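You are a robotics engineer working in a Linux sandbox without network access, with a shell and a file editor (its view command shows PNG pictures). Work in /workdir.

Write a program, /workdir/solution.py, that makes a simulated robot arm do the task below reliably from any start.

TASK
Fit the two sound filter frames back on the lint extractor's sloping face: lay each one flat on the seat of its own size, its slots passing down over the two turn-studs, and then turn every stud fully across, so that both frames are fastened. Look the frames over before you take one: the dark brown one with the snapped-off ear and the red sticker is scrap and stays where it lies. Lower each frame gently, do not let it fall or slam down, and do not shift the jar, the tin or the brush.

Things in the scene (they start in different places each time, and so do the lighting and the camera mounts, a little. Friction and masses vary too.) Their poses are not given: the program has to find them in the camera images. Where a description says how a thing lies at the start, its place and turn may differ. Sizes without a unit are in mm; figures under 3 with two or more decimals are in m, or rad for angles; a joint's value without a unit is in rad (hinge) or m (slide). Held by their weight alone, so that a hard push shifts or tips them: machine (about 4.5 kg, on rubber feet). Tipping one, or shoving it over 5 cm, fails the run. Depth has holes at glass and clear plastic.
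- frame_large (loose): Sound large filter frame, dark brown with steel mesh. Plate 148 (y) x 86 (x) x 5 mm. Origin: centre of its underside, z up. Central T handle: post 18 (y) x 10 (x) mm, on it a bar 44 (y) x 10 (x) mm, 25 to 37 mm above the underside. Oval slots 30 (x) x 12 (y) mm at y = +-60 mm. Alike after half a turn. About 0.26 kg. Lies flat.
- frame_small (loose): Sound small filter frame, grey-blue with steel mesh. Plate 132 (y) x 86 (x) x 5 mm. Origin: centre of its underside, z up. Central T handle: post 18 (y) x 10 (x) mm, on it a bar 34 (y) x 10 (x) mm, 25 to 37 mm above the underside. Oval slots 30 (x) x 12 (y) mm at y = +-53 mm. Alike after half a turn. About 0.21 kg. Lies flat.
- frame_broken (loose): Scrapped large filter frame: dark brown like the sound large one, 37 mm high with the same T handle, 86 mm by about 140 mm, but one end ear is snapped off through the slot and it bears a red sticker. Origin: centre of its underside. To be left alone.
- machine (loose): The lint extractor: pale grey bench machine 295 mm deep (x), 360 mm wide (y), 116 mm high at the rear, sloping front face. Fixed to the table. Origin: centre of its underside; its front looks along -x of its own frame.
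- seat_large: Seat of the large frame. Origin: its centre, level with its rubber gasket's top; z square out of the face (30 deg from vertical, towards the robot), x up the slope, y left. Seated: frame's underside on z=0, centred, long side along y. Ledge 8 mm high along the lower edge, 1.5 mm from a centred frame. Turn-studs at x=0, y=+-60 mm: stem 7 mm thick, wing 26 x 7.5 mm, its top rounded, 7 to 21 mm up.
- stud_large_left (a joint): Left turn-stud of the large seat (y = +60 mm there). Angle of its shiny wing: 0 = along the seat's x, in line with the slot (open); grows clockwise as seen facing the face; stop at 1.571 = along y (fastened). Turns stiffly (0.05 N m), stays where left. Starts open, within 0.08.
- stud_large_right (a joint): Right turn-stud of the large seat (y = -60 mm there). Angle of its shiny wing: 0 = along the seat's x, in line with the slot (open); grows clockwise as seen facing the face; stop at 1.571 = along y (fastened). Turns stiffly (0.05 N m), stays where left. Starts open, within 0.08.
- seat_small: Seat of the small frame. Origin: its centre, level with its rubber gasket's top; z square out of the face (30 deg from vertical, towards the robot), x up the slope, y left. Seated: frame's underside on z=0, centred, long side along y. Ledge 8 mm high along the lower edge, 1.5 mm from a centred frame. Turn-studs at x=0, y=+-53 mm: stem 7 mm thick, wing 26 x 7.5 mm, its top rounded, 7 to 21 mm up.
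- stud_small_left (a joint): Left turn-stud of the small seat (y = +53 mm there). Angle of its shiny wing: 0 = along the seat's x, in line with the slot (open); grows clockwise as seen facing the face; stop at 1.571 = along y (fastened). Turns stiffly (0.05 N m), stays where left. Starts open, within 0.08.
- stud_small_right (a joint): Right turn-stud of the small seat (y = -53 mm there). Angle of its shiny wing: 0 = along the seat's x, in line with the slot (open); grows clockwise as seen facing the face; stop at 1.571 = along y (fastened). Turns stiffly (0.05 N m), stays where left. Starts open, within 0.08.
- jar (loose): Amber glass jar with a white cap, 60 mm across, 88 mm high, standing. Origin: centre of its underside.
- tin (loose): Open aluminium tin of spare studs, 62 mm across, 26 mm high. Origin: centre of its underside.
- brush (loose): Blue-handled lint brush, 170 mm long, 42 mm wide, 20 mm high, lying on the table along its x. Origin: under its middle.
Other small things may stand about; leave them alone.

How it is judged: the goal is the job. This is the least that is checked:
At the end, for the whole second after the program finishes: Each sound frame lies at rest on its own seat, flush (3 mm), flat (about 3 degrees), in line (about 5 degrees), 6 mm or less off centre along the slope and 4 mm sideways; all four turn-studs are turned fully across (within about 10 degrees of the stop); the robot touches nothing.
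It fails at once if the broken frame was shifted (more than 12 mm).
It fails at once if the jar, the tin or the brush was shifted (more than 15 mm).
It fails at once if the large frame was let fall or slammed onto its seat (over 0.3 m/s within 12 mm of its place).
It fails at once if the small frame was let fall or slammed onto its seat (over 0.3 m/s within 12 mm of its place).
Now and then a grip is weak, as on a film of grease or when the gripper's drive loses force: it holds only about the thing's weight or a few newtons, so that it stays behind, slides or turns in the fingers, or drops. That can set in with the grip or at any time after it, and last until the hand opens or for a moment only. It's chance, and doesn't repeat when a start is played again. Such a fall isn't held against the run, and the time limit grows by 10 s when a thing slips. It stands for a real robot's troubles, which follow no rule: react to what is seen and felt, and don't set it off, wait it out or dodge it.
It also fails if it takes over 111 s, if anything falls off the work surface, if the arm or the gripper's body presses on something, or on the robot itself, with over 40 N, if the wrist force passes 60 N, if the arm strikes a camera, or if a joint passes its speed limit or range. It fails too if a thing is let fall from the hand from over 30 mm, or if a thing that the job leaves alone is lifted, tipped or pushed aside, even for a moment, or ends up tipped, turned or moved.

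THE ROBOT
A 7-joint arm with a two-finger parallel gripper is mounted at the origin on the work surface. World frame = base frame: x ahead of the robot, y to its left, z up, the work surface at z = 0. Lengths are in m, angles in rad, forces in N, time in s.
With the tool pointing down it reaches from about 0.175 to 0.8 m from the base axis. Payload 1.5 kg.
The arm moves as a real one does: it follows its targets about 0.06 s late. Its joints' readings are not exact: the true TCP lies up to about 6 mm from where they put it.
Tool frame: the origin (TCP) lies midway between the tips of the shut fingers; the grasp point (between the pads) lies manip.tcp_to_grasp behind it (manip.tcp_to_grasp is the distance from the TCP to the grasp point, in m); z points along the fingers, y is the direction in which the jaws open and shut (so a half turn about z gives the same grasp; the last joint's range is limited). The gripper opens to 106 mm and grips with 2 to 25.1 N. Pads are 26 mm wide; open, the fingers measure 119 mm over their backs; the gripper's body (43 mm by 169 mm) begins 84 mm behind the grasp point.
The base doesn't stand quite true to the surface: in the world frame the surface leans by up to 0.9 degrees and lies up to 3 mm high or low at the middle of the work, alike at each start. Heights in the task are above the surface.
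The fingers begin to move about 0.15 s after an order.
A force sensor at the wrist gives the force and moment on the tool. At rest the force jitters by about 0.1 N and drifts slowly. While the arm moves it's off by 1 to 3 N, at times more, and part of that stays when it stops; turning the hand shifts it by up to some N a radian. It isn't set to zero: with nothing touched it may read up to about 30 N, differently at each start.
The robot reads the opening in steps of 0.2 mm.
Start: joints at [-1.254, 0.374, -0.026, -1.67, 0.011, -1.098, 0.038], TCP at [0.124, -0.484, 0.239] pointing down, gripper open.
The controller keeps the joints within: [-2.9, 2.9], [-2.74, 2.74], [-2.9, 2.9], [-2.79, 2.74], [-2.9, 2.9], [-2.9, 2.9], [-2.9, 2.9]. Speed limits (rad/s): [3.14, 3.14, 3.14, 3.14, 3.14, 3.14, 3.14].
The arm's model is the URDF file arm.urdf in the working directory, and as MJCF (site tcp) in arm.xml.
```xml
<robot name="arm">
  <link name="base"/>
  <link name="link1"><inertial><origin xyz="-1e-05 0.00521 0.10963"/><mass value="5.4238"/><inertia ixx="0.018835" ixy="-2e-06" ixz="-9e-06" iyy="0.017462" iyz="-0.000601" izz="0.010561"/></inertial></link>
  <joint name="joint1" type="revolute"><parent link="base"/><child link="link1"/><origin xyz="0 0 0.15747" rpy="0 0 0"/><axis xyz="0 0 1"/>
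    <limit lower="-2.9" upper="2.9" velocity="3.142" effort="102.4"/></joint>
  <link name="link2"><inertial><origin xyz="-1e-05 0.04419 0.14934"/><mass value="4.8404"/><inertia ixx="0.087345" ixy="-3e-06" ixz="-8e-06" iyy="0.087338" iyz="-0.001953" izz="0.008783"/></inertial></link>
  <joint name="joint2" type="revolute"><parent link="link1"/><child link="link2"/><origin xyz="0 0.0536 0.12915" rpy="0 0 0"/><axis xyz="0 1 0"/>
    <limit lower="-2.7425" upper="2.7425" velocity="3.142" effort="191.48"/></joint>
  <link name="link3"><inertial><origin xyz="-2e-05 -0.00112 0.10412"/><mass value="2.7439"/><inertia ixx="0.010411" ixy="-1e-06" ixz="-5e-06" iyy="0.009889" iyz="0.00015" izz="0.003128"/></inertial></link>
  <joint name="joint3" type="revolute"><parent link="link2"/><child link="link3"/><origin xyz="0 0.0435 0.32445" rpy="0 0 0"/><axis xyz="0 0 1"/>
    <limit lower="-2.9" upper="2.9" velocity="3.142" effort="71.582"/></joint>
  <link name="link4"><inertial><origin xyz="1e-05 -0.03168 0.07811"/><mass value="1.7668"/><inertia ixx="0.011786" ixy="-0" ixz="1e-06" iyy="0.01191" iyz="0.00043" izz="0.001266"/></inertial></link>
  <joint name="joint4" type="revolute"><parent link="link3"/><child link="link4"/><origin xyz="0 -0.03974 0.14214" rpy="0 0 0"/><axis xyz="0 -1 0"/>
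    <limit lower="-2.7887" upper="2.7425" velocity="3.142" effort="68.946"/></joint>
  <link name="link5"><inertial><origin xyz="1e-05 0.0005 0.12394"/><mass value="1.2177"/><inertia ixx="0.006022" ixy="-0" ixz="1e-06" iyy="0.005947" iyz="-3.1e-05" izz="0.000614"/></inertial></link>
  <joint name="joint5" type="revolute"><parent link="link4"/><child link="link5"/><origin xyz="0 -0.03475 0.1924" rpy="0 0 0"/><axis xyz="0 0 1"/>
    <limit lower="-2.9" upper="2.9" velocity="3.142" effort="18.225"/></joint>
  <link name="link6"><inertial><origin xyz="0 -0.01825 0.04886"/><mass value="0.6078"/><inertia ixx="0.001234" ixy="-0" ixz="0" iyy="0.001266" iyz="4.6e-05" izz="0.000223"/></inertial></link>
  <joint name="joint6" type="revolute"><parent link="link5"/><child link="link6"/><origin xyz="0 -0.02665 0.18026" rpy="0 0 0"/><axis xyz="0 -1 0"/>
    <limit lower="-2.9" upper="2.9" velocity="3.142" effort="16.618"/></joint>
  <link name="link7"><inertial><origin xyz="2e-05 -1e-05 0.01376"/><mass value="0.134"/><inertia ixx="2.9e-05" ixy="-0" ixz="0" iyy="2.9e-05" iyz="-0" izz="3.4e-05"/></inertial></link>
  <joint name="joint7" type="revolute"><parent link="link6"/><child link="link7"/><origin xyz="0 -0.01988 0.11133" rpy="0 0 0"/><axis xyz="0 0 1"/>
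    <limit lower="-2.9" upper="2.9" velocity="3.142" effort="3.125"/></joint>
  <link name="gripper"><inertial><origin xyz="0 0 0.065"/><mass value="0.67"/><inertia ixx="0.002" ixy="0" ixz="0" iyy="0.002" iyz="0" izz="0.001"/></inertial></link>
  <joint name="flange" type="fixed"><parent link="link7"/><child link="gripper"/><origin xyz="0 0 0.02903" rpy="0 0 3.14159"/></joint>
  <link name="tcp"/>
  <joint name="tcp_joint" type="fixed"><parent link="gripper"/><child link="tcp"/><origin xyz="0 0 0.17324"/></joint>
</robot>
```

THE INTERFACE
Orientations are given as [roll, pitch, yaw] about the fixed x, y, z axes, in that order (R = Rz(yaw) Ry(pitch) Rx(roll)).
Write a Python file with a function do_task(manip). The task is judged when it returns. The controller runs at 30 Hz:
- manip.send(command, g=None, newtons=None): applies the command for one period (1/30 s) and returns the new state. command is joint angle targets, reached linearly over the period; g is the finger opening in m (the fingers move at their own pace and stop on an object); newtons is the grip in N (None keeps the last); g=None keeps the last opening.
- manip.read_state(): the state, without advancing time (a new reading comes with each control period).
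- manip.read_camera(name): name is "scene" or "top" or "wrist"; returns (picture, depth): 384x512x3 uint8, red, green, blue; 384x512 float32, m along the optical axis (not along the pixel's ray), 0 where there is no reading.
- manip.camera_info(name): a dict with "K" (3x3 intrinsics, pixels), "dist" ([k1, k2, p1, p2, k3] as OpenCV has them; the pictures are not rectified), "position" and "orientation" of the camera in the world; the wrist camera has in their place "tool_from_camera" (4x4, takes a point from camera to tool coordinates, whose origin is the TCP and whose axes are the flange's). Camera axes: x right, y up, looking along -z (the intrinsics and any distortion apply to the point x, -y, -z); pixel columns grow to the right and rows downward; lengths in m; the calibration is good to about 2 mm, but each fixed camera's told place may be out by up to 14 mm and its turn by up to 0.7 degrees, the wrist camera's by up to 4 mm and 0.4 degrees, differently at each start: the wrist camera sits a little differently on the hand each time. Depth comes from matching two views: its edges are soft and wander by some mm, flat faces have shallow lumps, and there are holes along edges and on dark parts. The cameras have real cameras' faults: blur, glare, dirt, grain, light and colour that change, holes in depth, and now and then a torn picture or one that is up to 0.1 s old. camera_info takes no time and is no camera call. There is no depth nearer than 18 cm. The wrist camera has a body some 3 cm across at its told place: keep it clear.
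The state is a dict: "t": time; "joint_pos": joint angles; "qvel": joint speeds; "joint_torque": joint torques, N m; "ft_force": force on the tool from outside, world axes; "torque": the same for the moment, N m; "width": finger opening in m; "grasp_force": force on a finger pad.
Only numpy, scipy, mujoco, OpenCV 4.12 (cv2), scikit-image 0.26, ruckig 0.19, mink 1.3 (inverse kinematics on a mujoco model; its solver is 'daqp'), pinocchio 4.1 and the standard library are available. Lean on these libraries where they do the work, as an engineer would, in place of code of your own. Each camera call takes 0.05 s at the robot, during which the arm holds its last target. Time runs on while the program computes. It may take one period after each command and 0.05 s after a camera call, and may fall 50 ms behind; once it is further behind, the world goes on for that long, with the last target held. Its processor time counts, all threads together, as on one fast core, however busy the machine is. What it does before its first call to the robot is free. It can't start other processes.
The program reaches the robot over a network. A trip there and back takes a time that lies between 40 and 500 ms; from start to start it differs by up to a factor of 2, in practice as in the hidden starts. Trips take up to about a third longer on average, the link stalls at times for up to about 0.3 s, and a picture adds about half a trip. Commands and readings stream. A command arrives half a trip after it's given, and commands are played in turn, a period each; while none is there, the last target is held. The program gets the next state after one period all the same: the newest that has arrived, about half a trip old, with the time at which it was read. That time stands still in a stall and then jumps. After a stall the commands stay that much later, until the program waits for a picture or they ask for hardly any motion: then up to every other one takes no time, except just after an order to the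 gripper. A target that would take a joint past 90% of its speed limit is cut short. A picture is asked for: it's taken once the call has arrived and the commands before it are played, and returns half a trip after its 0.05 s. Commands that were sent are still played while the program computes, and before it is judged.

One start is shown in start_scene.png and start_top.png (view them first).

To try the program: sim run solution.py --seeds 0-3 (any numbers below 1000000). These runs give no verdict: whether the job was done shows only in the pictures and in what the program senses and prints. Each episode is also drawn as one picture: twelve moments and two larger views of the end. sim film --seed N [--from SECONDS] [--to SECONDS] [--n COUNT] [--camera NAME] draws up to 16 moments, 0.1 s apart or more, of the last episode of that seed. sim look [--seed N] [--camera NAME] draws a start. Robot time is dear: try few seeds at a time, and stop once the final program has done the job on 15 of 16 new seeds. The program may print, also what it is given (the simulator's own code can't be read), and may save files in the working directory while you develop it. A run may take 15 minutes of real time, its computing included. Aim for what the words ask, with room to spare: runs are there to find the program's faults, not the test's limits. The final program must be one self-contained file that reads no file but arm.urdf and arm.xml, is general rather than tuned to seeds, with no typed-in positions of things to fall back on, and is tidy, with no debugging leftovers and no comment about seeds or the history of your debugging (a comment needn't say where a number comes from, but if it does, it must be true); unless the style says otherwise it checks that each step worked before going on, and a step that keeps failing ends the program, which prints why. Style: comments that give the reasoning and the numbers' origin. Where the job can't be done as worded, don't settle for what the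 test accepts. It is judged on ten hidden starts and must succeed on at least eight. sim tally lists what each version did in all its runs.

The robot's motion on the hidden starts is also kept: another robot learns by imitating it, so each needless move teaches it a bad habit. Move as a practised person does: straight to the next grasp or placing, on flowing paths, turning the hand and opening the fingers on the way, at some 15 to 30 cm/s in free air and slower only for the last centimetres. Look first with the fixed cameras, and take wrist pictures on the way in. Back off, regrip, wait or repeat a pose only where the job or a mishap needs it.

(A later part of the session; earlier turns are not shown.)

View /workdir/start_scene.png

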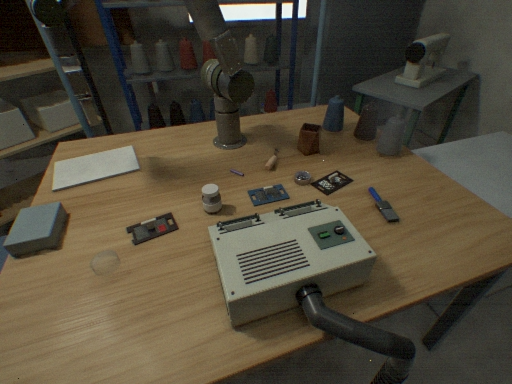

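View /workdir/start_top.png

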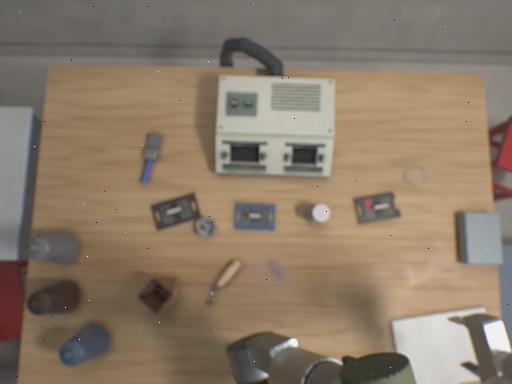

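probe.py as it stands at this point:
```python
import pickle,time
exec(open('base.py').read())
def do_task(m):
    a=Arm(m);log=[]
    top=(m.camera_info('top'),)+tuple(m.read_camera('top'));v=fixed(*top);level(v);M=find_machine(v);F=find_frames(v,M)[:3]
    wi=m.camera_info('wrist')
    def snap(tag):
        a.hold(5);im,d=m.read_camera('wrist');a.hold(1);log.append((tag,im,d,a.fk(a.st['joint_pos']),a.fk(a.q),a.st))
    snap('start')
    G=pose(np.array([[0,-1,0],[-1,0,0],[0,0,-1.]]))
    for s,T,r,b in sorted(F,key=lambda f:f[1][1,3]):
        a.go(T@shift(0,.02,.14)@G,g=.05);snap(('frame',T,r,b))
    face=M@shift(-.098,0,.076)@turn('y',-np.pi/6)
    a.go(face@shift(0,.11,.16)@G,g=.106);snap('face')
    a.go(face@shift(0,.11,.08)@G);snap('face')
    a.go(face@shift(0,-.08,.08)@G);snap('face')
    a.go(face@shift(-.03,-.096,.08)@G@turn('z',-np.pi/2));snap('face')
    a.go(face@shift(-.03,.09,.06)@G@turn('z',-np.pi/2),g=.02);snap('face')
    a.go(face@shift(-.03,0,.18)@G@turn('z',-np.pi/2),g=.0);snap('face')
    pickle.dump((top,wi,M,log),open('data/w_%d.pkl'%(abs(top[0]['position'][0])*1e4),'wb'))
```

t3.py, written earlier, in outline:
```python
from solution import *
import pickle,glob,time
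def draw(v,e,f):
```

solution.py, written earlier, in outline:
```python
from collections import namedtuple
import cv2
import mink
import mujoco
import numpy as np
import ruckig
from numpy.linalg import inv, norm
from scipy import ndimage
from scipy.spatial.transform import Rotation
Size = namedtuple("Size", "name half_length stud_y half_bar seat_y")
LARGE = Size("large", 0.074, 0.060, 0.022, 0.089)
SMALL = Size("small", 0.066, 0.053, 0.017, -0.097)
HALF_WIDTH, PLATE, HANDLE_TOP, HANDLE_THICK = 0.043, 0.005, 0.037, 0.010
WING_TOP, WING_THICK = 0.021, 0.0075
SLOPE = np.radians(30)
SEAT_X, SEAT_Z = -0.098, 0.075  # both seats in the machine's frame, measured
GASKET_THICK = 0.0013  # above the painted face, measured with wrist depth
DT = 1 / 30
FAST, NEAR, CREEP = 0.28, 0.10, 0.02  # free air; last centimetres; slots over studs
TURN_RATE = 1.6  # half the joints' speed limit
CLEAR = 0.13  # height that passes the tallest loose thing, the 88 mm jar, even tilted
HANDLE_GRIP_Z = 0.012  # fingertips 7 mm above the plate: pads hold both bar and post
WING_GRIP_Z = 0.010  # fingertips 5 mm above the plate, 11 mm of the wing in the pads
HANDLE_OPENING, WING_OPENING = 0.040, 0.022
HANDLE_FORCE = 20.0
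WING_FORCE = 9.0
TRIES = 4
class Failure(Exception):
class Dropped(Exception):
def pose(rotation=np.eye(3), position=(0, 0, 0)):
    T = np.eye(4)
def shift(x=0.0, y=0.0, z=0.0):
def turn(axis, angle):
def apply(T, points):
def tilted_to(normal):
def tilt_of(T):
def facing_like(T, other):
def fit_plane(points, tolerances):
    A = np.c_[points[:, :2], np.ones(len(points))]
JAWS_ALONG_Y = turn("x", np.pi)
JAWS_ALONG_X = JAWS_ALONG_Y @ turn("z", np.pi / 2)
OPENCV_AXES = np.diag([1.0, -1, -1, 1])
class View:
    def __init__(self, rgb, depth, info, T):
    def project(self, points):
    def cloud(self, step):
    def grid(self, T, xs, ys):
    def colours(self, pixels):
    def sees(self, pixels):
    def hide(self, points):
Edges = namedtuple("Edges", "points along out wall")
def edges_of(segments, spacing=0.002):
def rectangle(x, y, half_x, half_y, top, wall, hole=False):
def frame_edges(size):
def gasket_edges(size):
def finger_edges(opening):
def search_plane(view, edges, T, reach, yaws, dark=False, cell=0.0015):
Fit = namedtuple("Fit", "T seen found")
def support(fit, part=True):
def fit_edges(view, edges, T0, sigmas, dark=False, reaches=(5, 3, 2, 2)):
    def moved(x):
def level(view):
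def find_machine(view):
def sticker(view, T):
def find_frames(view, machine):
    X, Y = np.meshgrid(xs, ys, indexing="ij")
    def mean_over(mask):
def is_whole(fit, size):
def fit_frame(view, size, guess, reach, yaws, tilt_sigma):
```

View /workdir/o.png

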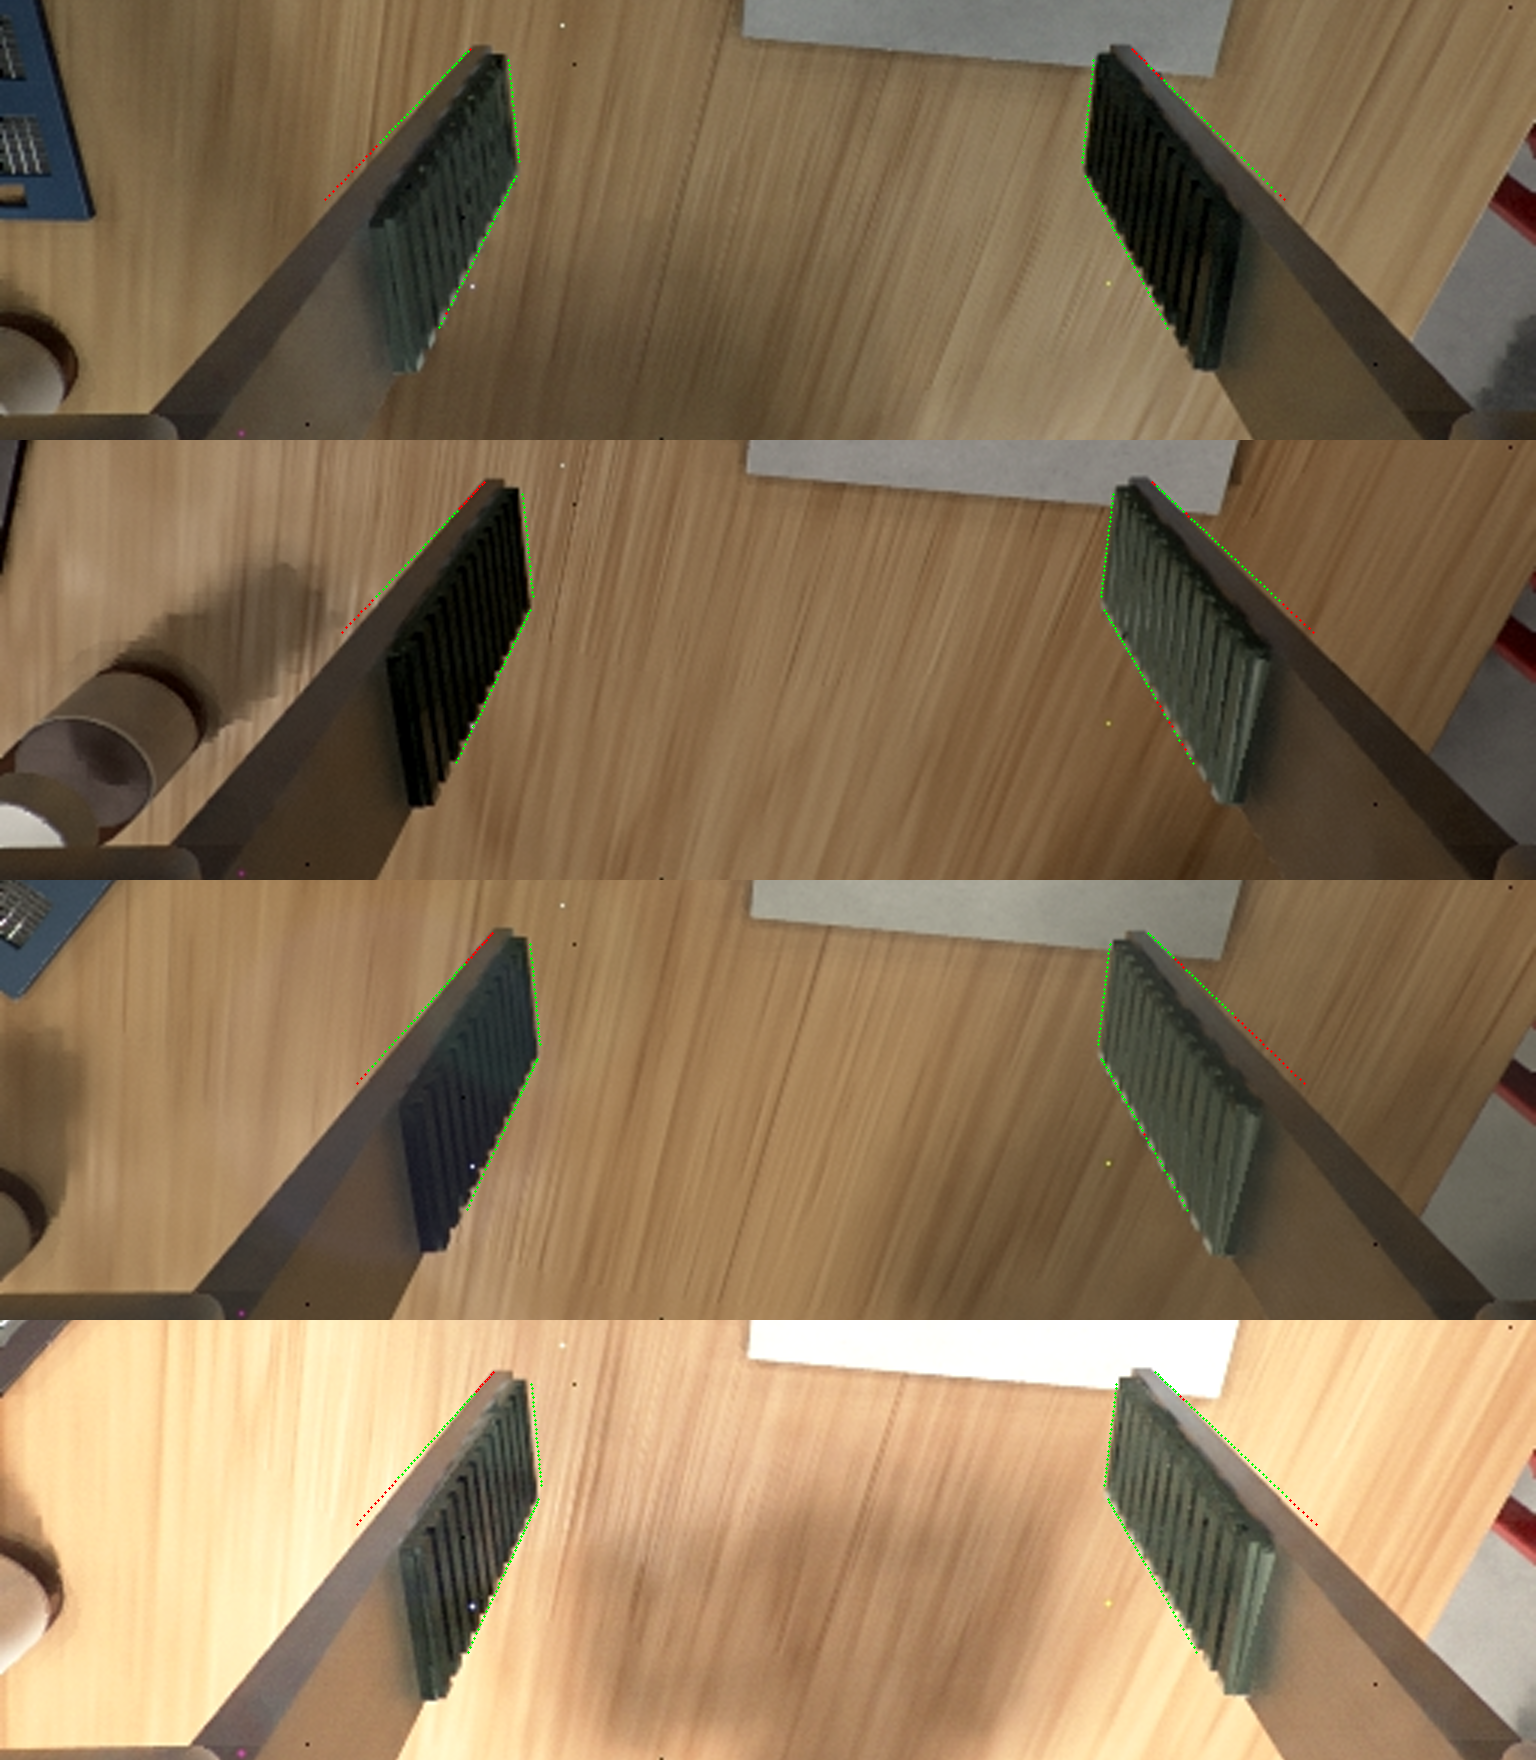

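```bash
cd /workdir; cat > rec.py <<'E'
import pickle,copy
class Rec:
    def __init__(s,m): s.m=m;s.steps=[];s.pics=[];s.tcp_to_grasp=m.tcp_to_grasp;s.notes=[];s.info={c:m.camera_info(c) for c in('top','wrist','scene')}
    def send(s,q,g=None,newtons=None):
        st=s.m.send(q,g,newtons);s.steps.append((q.copy(),g,newtons,st));return st
    def read_state(s):return s.m.read_state()
    def camera_info(s,n):return s.m.camera_info(n)
    def read_camera(s,n):
        r=s.m.read_camera(n);s.pics.append((n,len(s.steps),r[0],r[1],s.m.read_state()));return r
    def save(s,pre):
        f='data/%s_%d.pkl'%(pre,s.info['top']['position'][0]*1e5);print('log',f)
        pickle.dump(dict(steps=s.steps,pics=s.pics,info=s.info,notes=s.notes),open(f,'wb'))
E
cat > probe.py <<'E'
exec(open('solution.py').read());exec(open('rec.py').read())
def do_task(m):
    m=Rec(m);j=Job(m);a=j.arm
    try:
        j.survey();a.calibrate_camera()
        def snap(tag,size):
            v=a.look();m.notes.append((tag,size.name,len(m.pics)-1,j.seats[size]))
            v=a.look(10);m.notes.append((tag+'+',size.name,len(m.pics)-1,j.seats[size]));return v
        for size,G in((SMALL,JAWS_ALONG_X@turn('z',0)),(LARGE,JAWS_ALONG_X@turn('z',np.pi))):
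            S=j.seats[size]
            a.move([Leg(shift(.45,np.sign(size.seat_y)*.25,.15)@G)],.07)
            a.move([Leg(S@shift(-.058,0,.104)@G)],.07);v=snap('hover',size)
            T=find_seat(v,size,S);print(T is not None)
            if T is not None:S=j.seats[size]=T
            a.move([Leg(S@shift(z=.062)@G)]);snap('mid',size)
            a.move([Leg(S@shift(z=.025)@G,NEAR)],.03);snap('low',size)
            a.move([Leg(S@shift(z=.09)@G)],.07);snap('up',size)
            a.move([Leg(S@shift(z=.09)@JAWS_ALONG_Y)]);snap('rot90',size)
            a.move([Leg(S@shift(z=.09)@G@turn('z',np.pi-1e-3 if size is LARGE else np.pi+1e-3))]);snap('rot180',size)
            a.move([Leg(S@shift(-.05,0,.12)@JAWS_ALONG_Y)])
    finally: m.save('k')
E
python -c "
from solution import *
print(JAWS_ALONG_X.round(1))"; sim run probe.py --seeds 2-3
```

```text
[[ 0. -1.  0.  0.]
 [-1. -0. -0.  0.]
 [ 0.  0. -1.  0.]
 [ 0.  0.  0.  1.]]
seed 2: ran (31.87 s, 0.38 s of it while the program computed)
  peaks (forces smoothed over 0.04 s; joint_speed as a share of its limit): {'wrist_N': 0.93, 'joint_speed': 0.51}
  printed:
    True
    True
    log data/k_33435.pkl
seed 3: ran (33.78 s, 0.38 s of it while the program computed)
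  peaks (forces smoothed over 0.04 s; joint_speed as a share of its limit): {'wrist_N': 0.96, 'joint_speed': 0.54}
  printed:
    True
    False
    log data/k_34645.pkl
seed 2 drawn, picture: /workdir/pics/film_8_2.png
seed 3 drawn, picture: /workdir/pics/film_8_3.png
2 run
```

```bash
cd /workdir; cat > lib.py <<'E'
from solution import *
from t3 import draw,topview
import solution as So,pickle,glob,sys
np.set_printoptions(precision=2,suppress=True,linewidth=220)
class Fake:
    def __init__(s,d):s.d=d
    def read_state(s):return s.d['steps'][0][3]
    def camera_info(s,n):return s.d['info'][n]
    def read_camera(s,n):return s.d['pics'][s.i][2:4]
    def send(s,*a):return s.read_state()
def load(f):
    d=pickle.load(open(f,'rb'));m=Fake(d);a=Arm(m);m.i=[p[0] for p in d['pics']].index('wrist');a.told=a.camera.copy();a.calibrate_camera();return d,a
def view(d,a,i):
    m=a.manip;m.i=i;old=m.read_state;m.read_state=lambda:d['pics'][i][4];v=a.look(0);m.read_state=old;return v
def p6(T):return np.r_[T[:3,3]*1e3,Rotation.from_matrix(T[:3,:3]).as_euler('xyz',True)]
SZ={'large':LARGE,'small':SMALL}
last=[]
_f=So.fit_edges
def fe(v,e,*a,**k):
    r=_f(v,e,*a,**k);last.append((v,e,r));return r
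So.fit_edges=fe
E
cat > t4.py <<'E'
from lib import *
ims=[]
for f in sorted(glob.glob('data/k_*')):
    d,a=load(f);print(f,p6(a.told@inv(a.camera)))
    for tag,sn,i,S in d['notes']:
        v=view(d,a,i);T=find_seat(v,SZ[sn],S if tag[0]=='h' else ref);ft=last[-1][2]
        if tag=='hover':ref=ft.T
        cmd=a.tool_at(d['steps'][d['pics'][i][1]-1][0])
        print('%-8s'%tag,sn,T is not None,'%.2f'%support(ft),p6(inv(ref)@ft.T),'trk',ref[:3,:3].T@(a.tool()-cmd)[:3,3]*1e3,a.state['joint_pos'])
        if T is None and tag[-1]!='+':ims.append(cv2.resize(draw(*last[-1]),None,fx=.6,fy=.6))
ims+=[ims[0]*0]*(len(ims)%2)
cv2.imwrite('o.png',np.vstack([np.hstack(ims[i:i+2]) for i in range(0,min(6,len(ims)),2)]))
E
python t4.py
```

View /workdir/o.png

```text
data/k_33435.pkl [-4.75  0.66  2.53  0.    0.   -0.  ]
hover    small True 1.00 [-0.  0. -0. -0.  0. -0.] trk [ 0.54 -0.22  0.37] [ 0.04  0.4  -0.11 -2.17 -0.   -0.05  1.66]
hover+   small True 1.00 [ 0.6   0.48  0.29  0.08 -0.07  0.04] trk [ 0.03 -0.43  0.01] [ 0.04  0.4  -0.11 -2.17 -0.   -0.05  1.66]
mid      small True 1.00 [ 1.04  0.85  0.33  0.11 -0.24  0.03] trk [-0.88 -0.65 -0.29] [-0.04  0.49 -0.04 -2.01 -0.   -0.14  1.6 ]
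mid+     small True 1.00 [ 0.73  0.89 -0.    0.11 -0.12  0.01] trk [-0.02  0.01 -0.01] [-0.04  0.49 -0.04 -2.01 -0.   -0.14  1.6 ]
low      small False 1.00 [ 1.13  0.98  0.21  0.54 -0.09  0.01] trk [ 0.03  0.29 -0.22] [-0.05  0.57 -0.04 -1.98 -0.   -0.08  1.59]
low+     small False 1.00 [ 0.62  1.01 -0.03  0.66 -0.09  0.01] trk [ 0.26  0.26 -0.03] [-0.05  0.57 -0.04 -1.98 -0.   -0.08  1.59]
up       small True 1.00 [ 0.81  0.86  0.06  0.14 -0.02  0.04] trk [-0.08 -0.5   0.08] [-0.04  0.42 -0.05 -2.03 -0.   -0.18  1.6 ]
up+      small True 1.00 [ 0.71  0.73  0.19  0.17 -0.09  0.06] trk [-0.15 -0.06 -0.02] [-0.04  0.42 -0.05 -2.03 -0.   -0.18  1.6 ]
rot90    small True 1.00 [ 1.33  1.37 -0.12  0.13 -0.19  0.04] trk [-0.05  0.34 -0.09] [-0.04  0.42 -0.05 -2.03 -0.01 -0.18  0.03]
rot90+   small True 1.00 [ 1.34  1.37 -0.11  0.1  -0.27  0.05] trk [-0.06  0.39 -0.09] [-0.04  0.42 -0.05 -2.03 -0.01 -0.18  0.03]
rot180   small True 1.00 [ 0.84  1.95  0.12  0.17 -0.55  0.04] trk [-0.09  0.15 -0.05] [-0.04  0.42 -0.05 -2.03 -0.01 -0.18 -1.54]
rot180+  small True 0.99 [ 0.88  1.81  0.15  0.24 -0.44  0.04] trk [-0.07 -0.01 -0.04] [-0.04  0.42 -0.05 -2.03 -0.01 -0.18 -1.54]
hover    large True 1.00 [ 0.  0.  0. -0.  0.  0.] trk [0.73 0.49 0.36] [ 0.75  0.6  -0.47 -1.98 -0.04 -0.15 -0.99]
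hover+   large True 1.00 [-0.23  0.12  0.03  0.02  0.17  0.02] trk [-0.    0.01  0.  ] [ 0.75  0.6  -0.47 -1.98 -0.04 -0.15 -0.99]
mid      large True 1.00 [-0.03  0.97 -0.08  0.26  0.41  0.01] trk [-0.77 -0.35 -0.46] [ 0.6   0.64 -0.37 -1.87 -0.02 -0.19 -1.1 ]
mid+     large True 1.00 [-0.26  0.57 -0.08  0.25  0.56  0.  ] trk [-0.03 -0.   -0.01] [ 0.6   0.64 -0.37 -1.87 -0.02 -0.19 -1.1 ]
low      large False 1.00 [ 0.02  0.18  0.21 -0.23  0.65 -0.05] trk [ 0.04 -0.01 -0.28] [ 0.55  0.72 -0.34 -1.85 -0.02 -0.13 -1.11]
low+     large False 1.00 [-0.53 -0.09 -0.29  0.02  0.59 -0.03] trk [ 0.19  0.29 -0.03] [ 0.55  0.72 -0.34 -1.85 -0.02 -0.13 -1.11]
up       large True 1.00 [-0.2   0.32 -0.22  0.17  0.39 -0.24] trk [ 0.04 -0.12  0.17] [ 0.63  0.59 -0.4  -1.89 -0.03 -0.23 -1.09]
up+      large True 1.00 [-0.21  0.74 -0.01  0.18  0.52  0.02] trk [-0.19 -0.17 -0.02] [ 0.63  0.59 -0.4  -1.89 -0.03 -0.23 -1.09]
rot90    large True 1.00 [ 0.33  0.14 -0.49 -0.07  0.49  0.04] trk [-0.15  0.04 -0.09] [ 0.63  0.59 -0.4  -1.89 -0.03 -0.23  0.48]
rot90+   large True 1.00 [ 0.35  0.02 -0.58 -0.09  0.54  0.04] trk [-0.11 -0.06 -0.11] [ 0.63  0.59 -0.4  -1.89 -0.03 -0.23  0.48]
rot180   large True 0.99 [-0.27 -1.17  0.08  0.12  0.67  0.  ] trk [-0.12 -0.09 -0.11] [ 0.63  0.59 -0.4  -1.89 -0.03 -0.23  2.05]
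rot180+  large True 1.00 [-0.29 -1.29  0.06  0.09  0.62  0.02] trk [-0.08 -0.07 -0.11] [ 0.63  0.59 -0.4  -1.89 -0.03 -0.23  2.05]
data/k_34645.pkl [-1.58  0.18  0.35  0.    0.   -0.  ]
hover    small True 1.00 [ 0.  0.  0. -0.  0. -0.] trk [ 0.75 -0.7   0.72] [-0.65  0.31  0.44 -2.27  0.05 -0.09  1.25]
hover+   small True 1.00 [ 0.29 -0.32  0.08 -0.03 -0.07 -0.02] trk [-0.02 -0.06  0.02] [-0.65  0.31  0.44 -2.27  0.05 -0.08  1.25]
mid      small True 1.00 [ 0.55 -0.59 -0.18 -0.19 -0.13 -0.03] trk [-0.56  0.17 -0.27] [-0.43  0.43  0.27 -2.06  0.02 -0.15  1.3 ]
mid+     small True 1.00 [-0.23 -0.33 -0.54 -0.15  0.05 -0.06] trk [-0.02 -0.   -0.01] [-0.43  0.43  0.27 -2.06  0.02 -0.15  1.3 ]
low      small False 0.69 [ -0.23 -33.01  -0.47   0.51   0.01  -0.01] trk [-0.19  0.12 -0.18] [-0.39  0.52  0.23 -2.02  0.01 -0.09  1.31]
low+     small False 0.75 [ -0.62 -26.02  -0.73   0.11   0.17  -0.06] trk [0.15 0.03 0.  ] [-0.39  0.52  0.23 -2.02  0.01 -0.09  1.31]
up       small True 1.00 [ 0.07  0.01 -0.52 -0.07  0.31 -0.03] trk [ 0.07 -0.14  0.03] [-0.47  0.36  0.3  -2.08  0.04 -0.2   1.29]
up+      small True 1.00 [ 0.07 -0.15 -0.38 -0.1   0.05 -0.02] trk [ 0.09  0.02 -0.01] [-0.47  0.36  0.3  -2.08  0.04 -0.2   1.29]
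rot90    small True 1.00 [-0.17  0.75 -1.08  0.18  0.47 -0.06] trk [-0.57  0.18 -0.08] [-0.47  0.36  0.3  -2.08  0.04 -0.2  -0.28]
rot90+   small True 1.00 [ 0.06  0.8  -0.22  0.1   0.49 -0.04] trk [-0.07  0.03 -0.  ] [-0.47  0.36  0.3  -2.08  0.04 -0.2  -0.28]
rot180   small True 0.99 [-1.1   0.37 -0.36 -0.24  0.46 -0.03] trk [0.02 0.01 0.01] [-0.47  0.36  0.3  -2.08  0.04 -0.2  -1.85]
rot180+  small False 0.98 [-1.11  0.36 -0.38 -0.26  0.37 -0.03] trk [ 0.02  0.01 -0.  ] [-0.47  0.36  0.3  -2.08  0.04 -0.2  -1.85]
hover    large False 0.99 [ 0. -0. -0.  0.  0.  0.] trk [ 0.36 -0.18  0.21] [ 0.42  0.42 -0.26 -2.19 -0.01 -0.03 -1.35]
hover+   large False 0.99 [ 0.85  0.01  0.09  0.06 -0.06 -0.05] trk [0.03 0.01 0.01] [ 0.42  0.42 -0.26 -2.19 -0.01 -0.03 -1.35]
mid      large True 0.98 [ 1.07  0.26 -0.04  0.2  -0.3  -0.06] trk [-0.59 -0.07 -0.24] [ 0.31  0.52 -0.18 -2.02 -0.01 -0.1  -1.38]
mid+     large True 1.00 [ 0.83  0.37 -0.24  0.19 -0.3  -0.06] trk [-0.03  0.06 -0.02] [ 0.31  0.52 -0.18 -2.02 -0.01 -0.1  -1.38]
low      large False 0.98 [ 1.21  0.16 -0.1   0.34 -0.2  -0.09] trk [-0.08 -0.01 -0.21] [ 0.29  0.6  -0.16 -1.99 -0.   -0.04 -1.39]
low+     large False 0.77 [ 0.91 28.5  -0.22  0.12 -0.   -0.12] trk [ 0.24 -0.08 -0.01] [ 0.29  0.6  -0.16 -1.99 -0.   -0.04 -1.39]
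up       large True 1.00 [ 0.79  0.4  -0.19  0.12 -0.34 -0.  ] trk [-0.11  0.18  0.07] [ 0.34  0.45 -0.2  -2.03 -0.01 -0.15 -1.38]
up+      large True 1.00 [ 0.84  0.65 -0.15  0.1  -0.38 -0.04] trk [-0.12 -0.07 -0.02] [ 0.34  0.45 -0.2  -2.03 -0.01 -0.15 -1.38]
rot90    large True 0.98 [ 1.8   0.47 -0.4   0.31 -0.51 -0.05] trk [-0.07 -0.03 -0.03] [ 0.34  0.45 -0.2  -2.03 -0.01 -0.15  0.19]
rot90+   large True 0.98 [ 1.83  0.42 -0.34  0.32 -0.55 -0.06] trk [-0.07  0.08 -0.06] [ 0.34  0.45 -0.2  -2.03 -0.01 -0.15  0.19]
rot180   large True 1.00 [ 1.95 -0.27  0.    0.24 -0.81 -0.05] trk [-0.07 -0.02 -0.06] [ 0.34  0.45 -0.2  -2.03 -0.01 -0.15  1.76]
rot180+  large True 1.00 [ 1.97 -0.26  0.01  0.2  -0.89 -0.05] trk [-0.05 -0.01 -0.06] [ 0.34  0.45 -0.2  -2.03 -0.01 -0.15  1.76]
```

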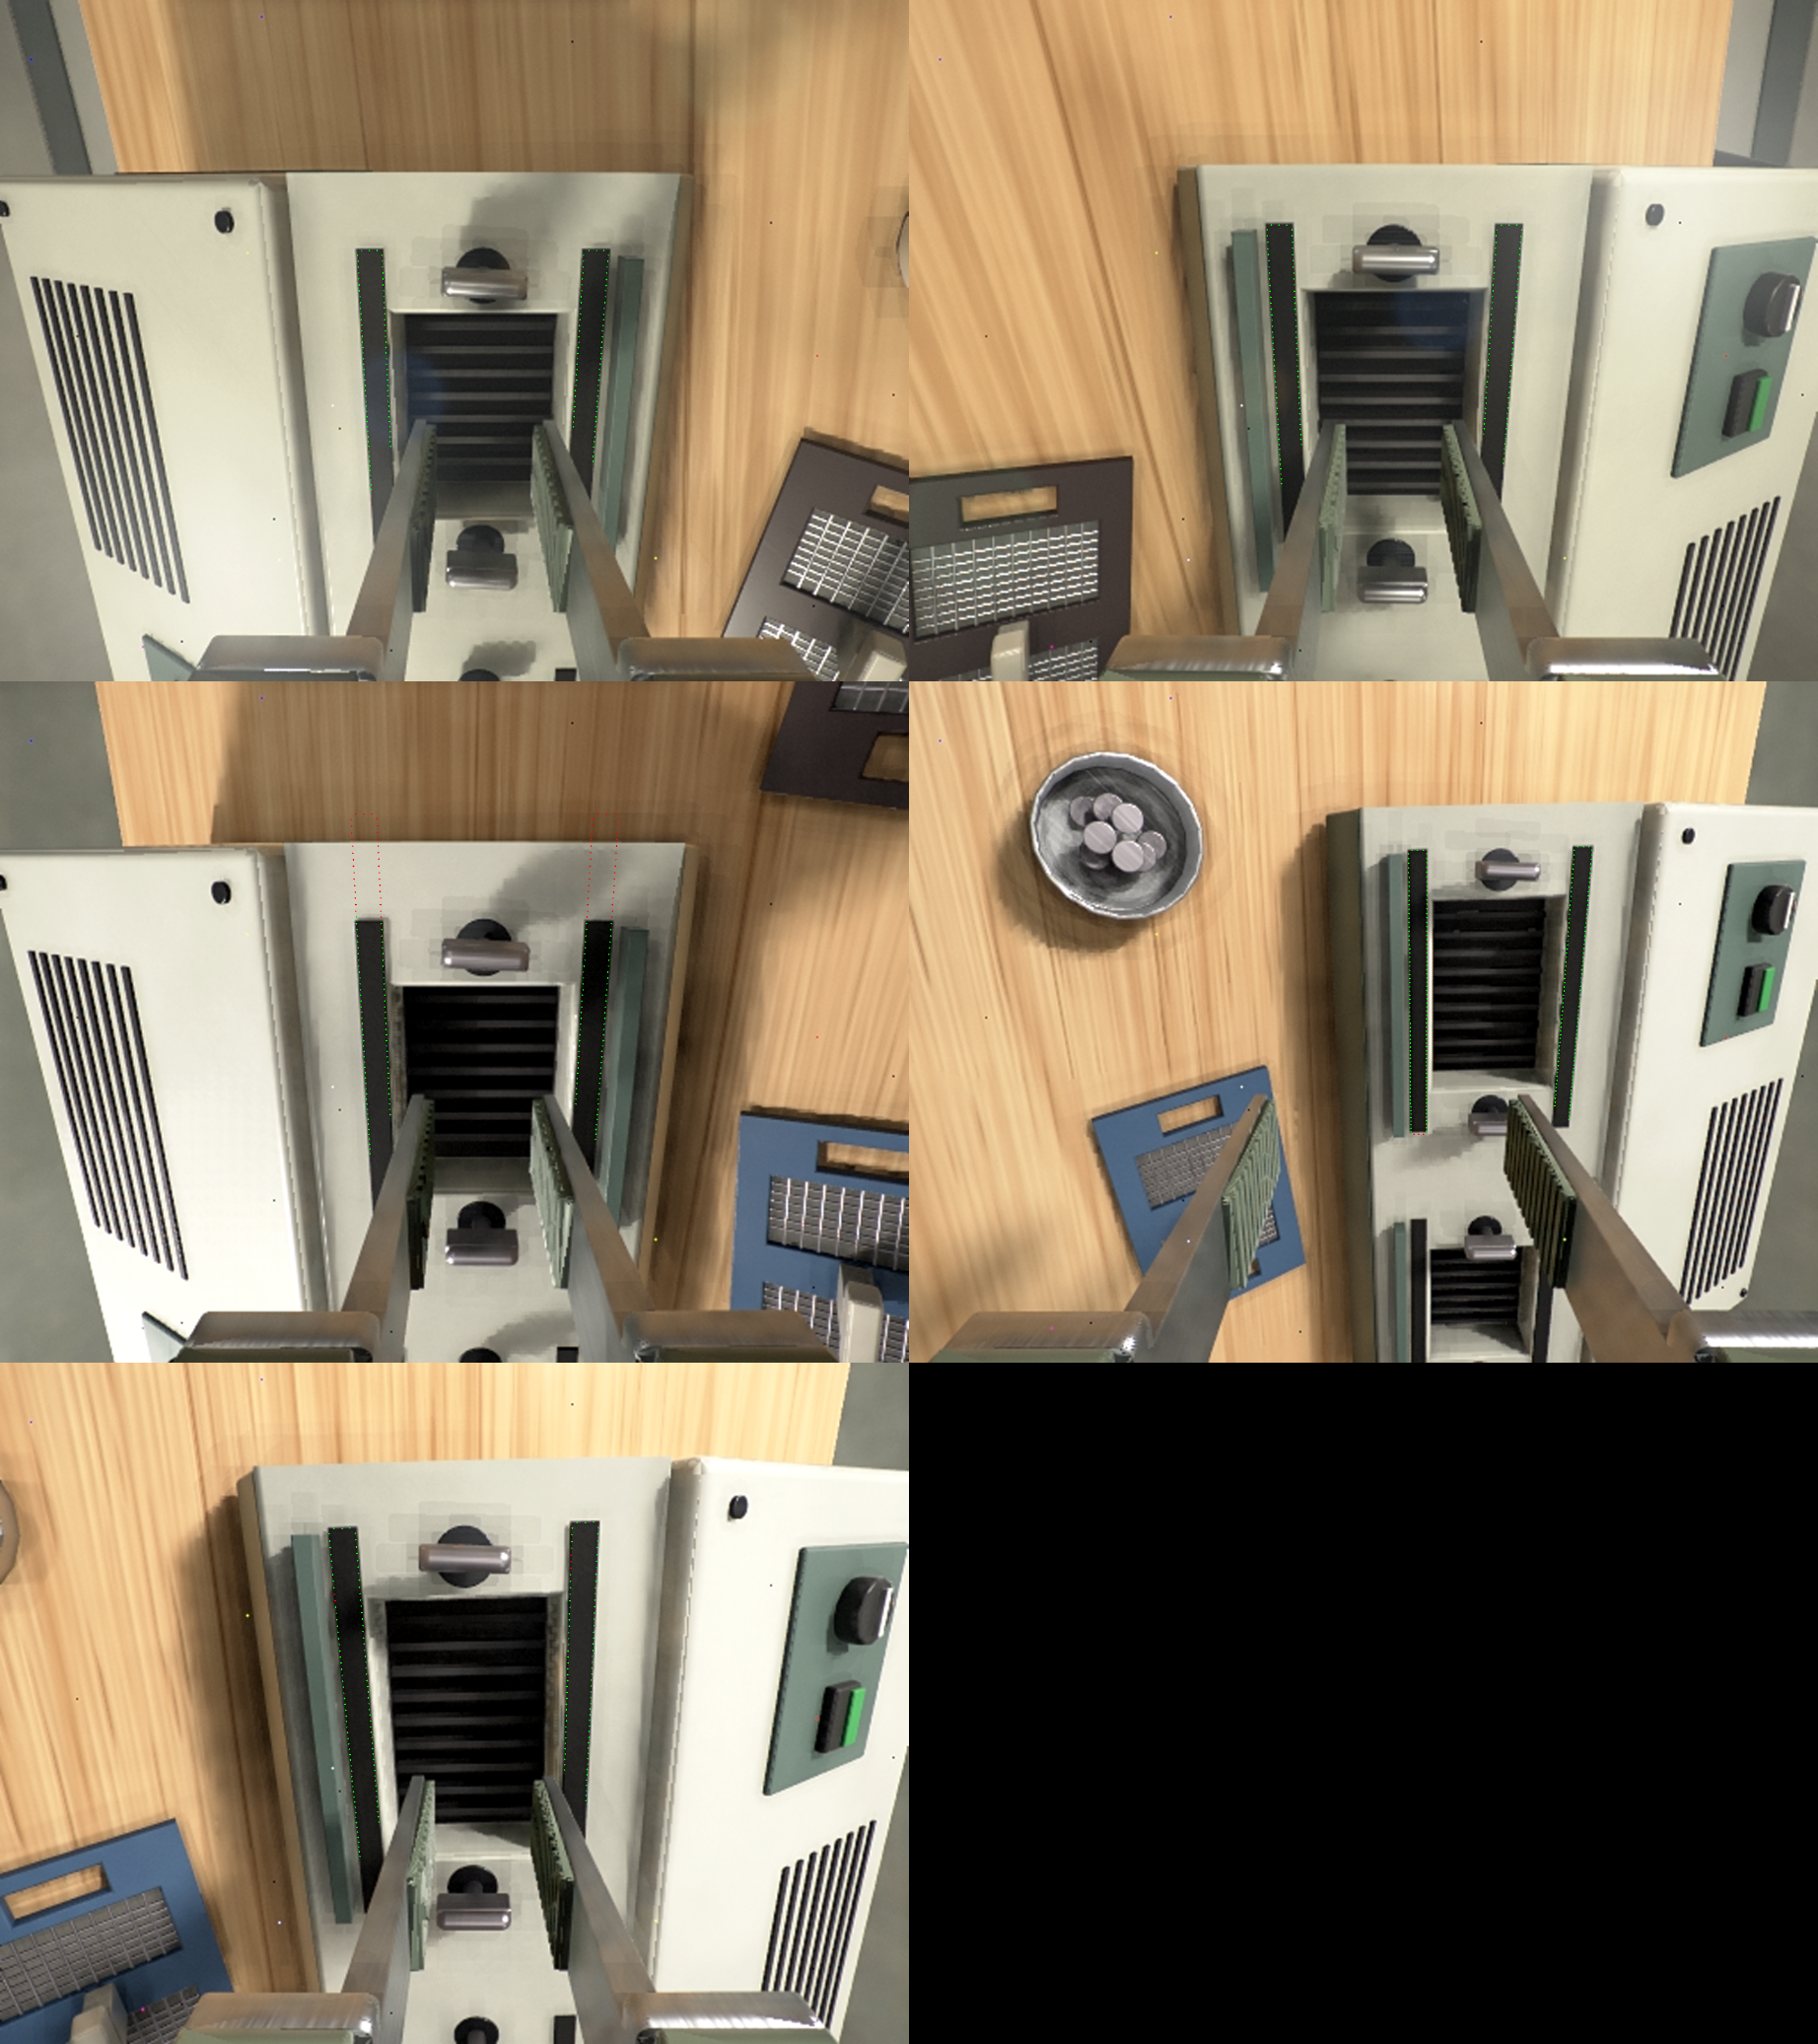

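```bash
cd /workdir; cat > t5.py <<'E'
from lib import *
def prof(v,T,p,d,al):
    s=np.arange(-.003,.003,.00005)
    P=np.array(p)+s[None,:,None]*np.array(d)+np.array(al)[:,None]
    px=v.project(apply(T,P))
    if not v.sees(px).all():return np.nan
    g=np.gradient(ndimage.gaussian_filter1d(v.colours(px).mean((0,2)),6));return s[g.argmax()]*1e3
for f in sorted(glob.glob('data/k_*')):
    d,a=load(f)
    for tag,sn,i,S in d['notes']:
        if tag[-1]!='+' or tag=='low+':continue
        z=SZ[sn];v=view(d,a,i);find_seat(v,z,S);T=last[-1][2].T;L=z.half_length-.004
        ends=[prof(v,T,(sx*.037,sy*L,0),(0,sy,0),[(u,0,0) for u in(-.002,0,.002)]) for sy in(1,-1) for sx in(1,-1)]
        sides=[prof(v,T,(sx*.037+k*.004,0,0),(k,0,0),[(0,u,0) for u in np.linspace(-.03,.03,20)]) for sx in(1,-1) for k in(1,-1)]
        P=apply(inv(T),v.cloud(2));P=P[(abs(P[:,0]-.05)<.005)&(abs(P[:,1])<.07)]
        print('%-8s'%tag,sn,np.array(ends),np.array(sides),apply(inv(T),v.T[:3,3])*1e3,'%.2f'%(np.median(P[:,2])*1e3))
E
python t5.py
```

```text
hover+   small [ nan -0.2  0.3  0.5] [0.4  0.8  0.45 0.5 ] [-50.65 -78.65 252.65] -0.83
mid+     small [-0.25 -0.5   0.35  0.4 ] [ nan 0.55 0.75 0.5 ] [  5.2  -85.43 217.05] -0.62
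up+      small [ 0.3  -0.35  0.3   0.35] [0.35 0.5  0.7  0.5 ] [  4.89 -85.04 244.95] -0.64
rot90+   small [-0.15   nan -0.05   nan] [0.55 0.35 1.   0.6 ] [ 85.19   4.71 244.72] -0.36
rot180+  small [ 0.25  0.3  -0.05 -0.7 ] [0.4  0.5  0.65 0.5 ] [ -3.87  84.51 244.61] -0.59
hover+   large [ 0.3   0.45   nan -0.6 ] [0.35  nan 0.4  0.4 ] [-43.83  90.83 249.67] -0.74
mid+     large [ 0.15  0.25  0.15 -0.15] [0.35 0.55 0.55  nan] [ -6.67  85.55 216.46] -0.62
up+      large [ 0.    0.15  0.05 -0.2 ] [0.35 0.45 0.55 0.45] [ -6.78  85.1  244.44] -0.55
rot90+   large [-0.05   nan -0.05   nan] [0.5  0.35 1.1  0.5 ] [ 82.86   4.75 245.78] -0.00
rot180+  large [0.35 0.15 0.3  0.4 ] [0.3 0.4 0.6 0.4] [  3.37 -83.45 244.73] -0.79
hover+   small [  nan -0.35  0.55  0.35] [0.4  0.8  0.45 0.55] [-58.31 -93.69 254.97] -0.83
mid+     small [ 0.   -0.15  0.3   0.35] [0.45 0.5  0.75 0.5 ] [  4.77 -82.32 215.03] -0.61
up+      small [-0.2  -0.35  0.2   0.25] [0.35 0.45 0.7  0.45] [  4.43 -82.42 242.9 ] -0.70
rot90+   small [-0.2  nan -0.2  nan] [0.5  0.05 1.05 0.55] [ 79.61   4.25 243.67] -0.67
rot180+  small [ 0.2   0.3  -0.5  -0.75] [0.4  0.5  0.65 0.5 ] [ -5.08  80.37 243.28] -0.81
hover+   large [ 0.25  0.25   nan -0.45] [0.35 0.75 0.5  0.6 ] [-61.28  68.41 253.18] -0.60
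mid+     large [ 0.15  0.15 -0.15 -0.15] [0.4  0.5  0.65  nan] [ -2.18  67.29 212.47] -0.53
up+      large [-0.05  0.15 -0.35 -0.1 ] [0.35 0.45 0.6  0.45] [ -2.62  66.88 240.42] -0.47
rot90+   large [ 0.25   nan -0.4    nan] [0.55 0.3  1.15 0.5 ] [ 82.51 -11.6  242.23] -0.27
rot180+  large [-0.2  -0.1   0.25  0.2 ] [0.3  0.35 0.7  0.45] [  4.43 -96.34 241.22] -0.59
```

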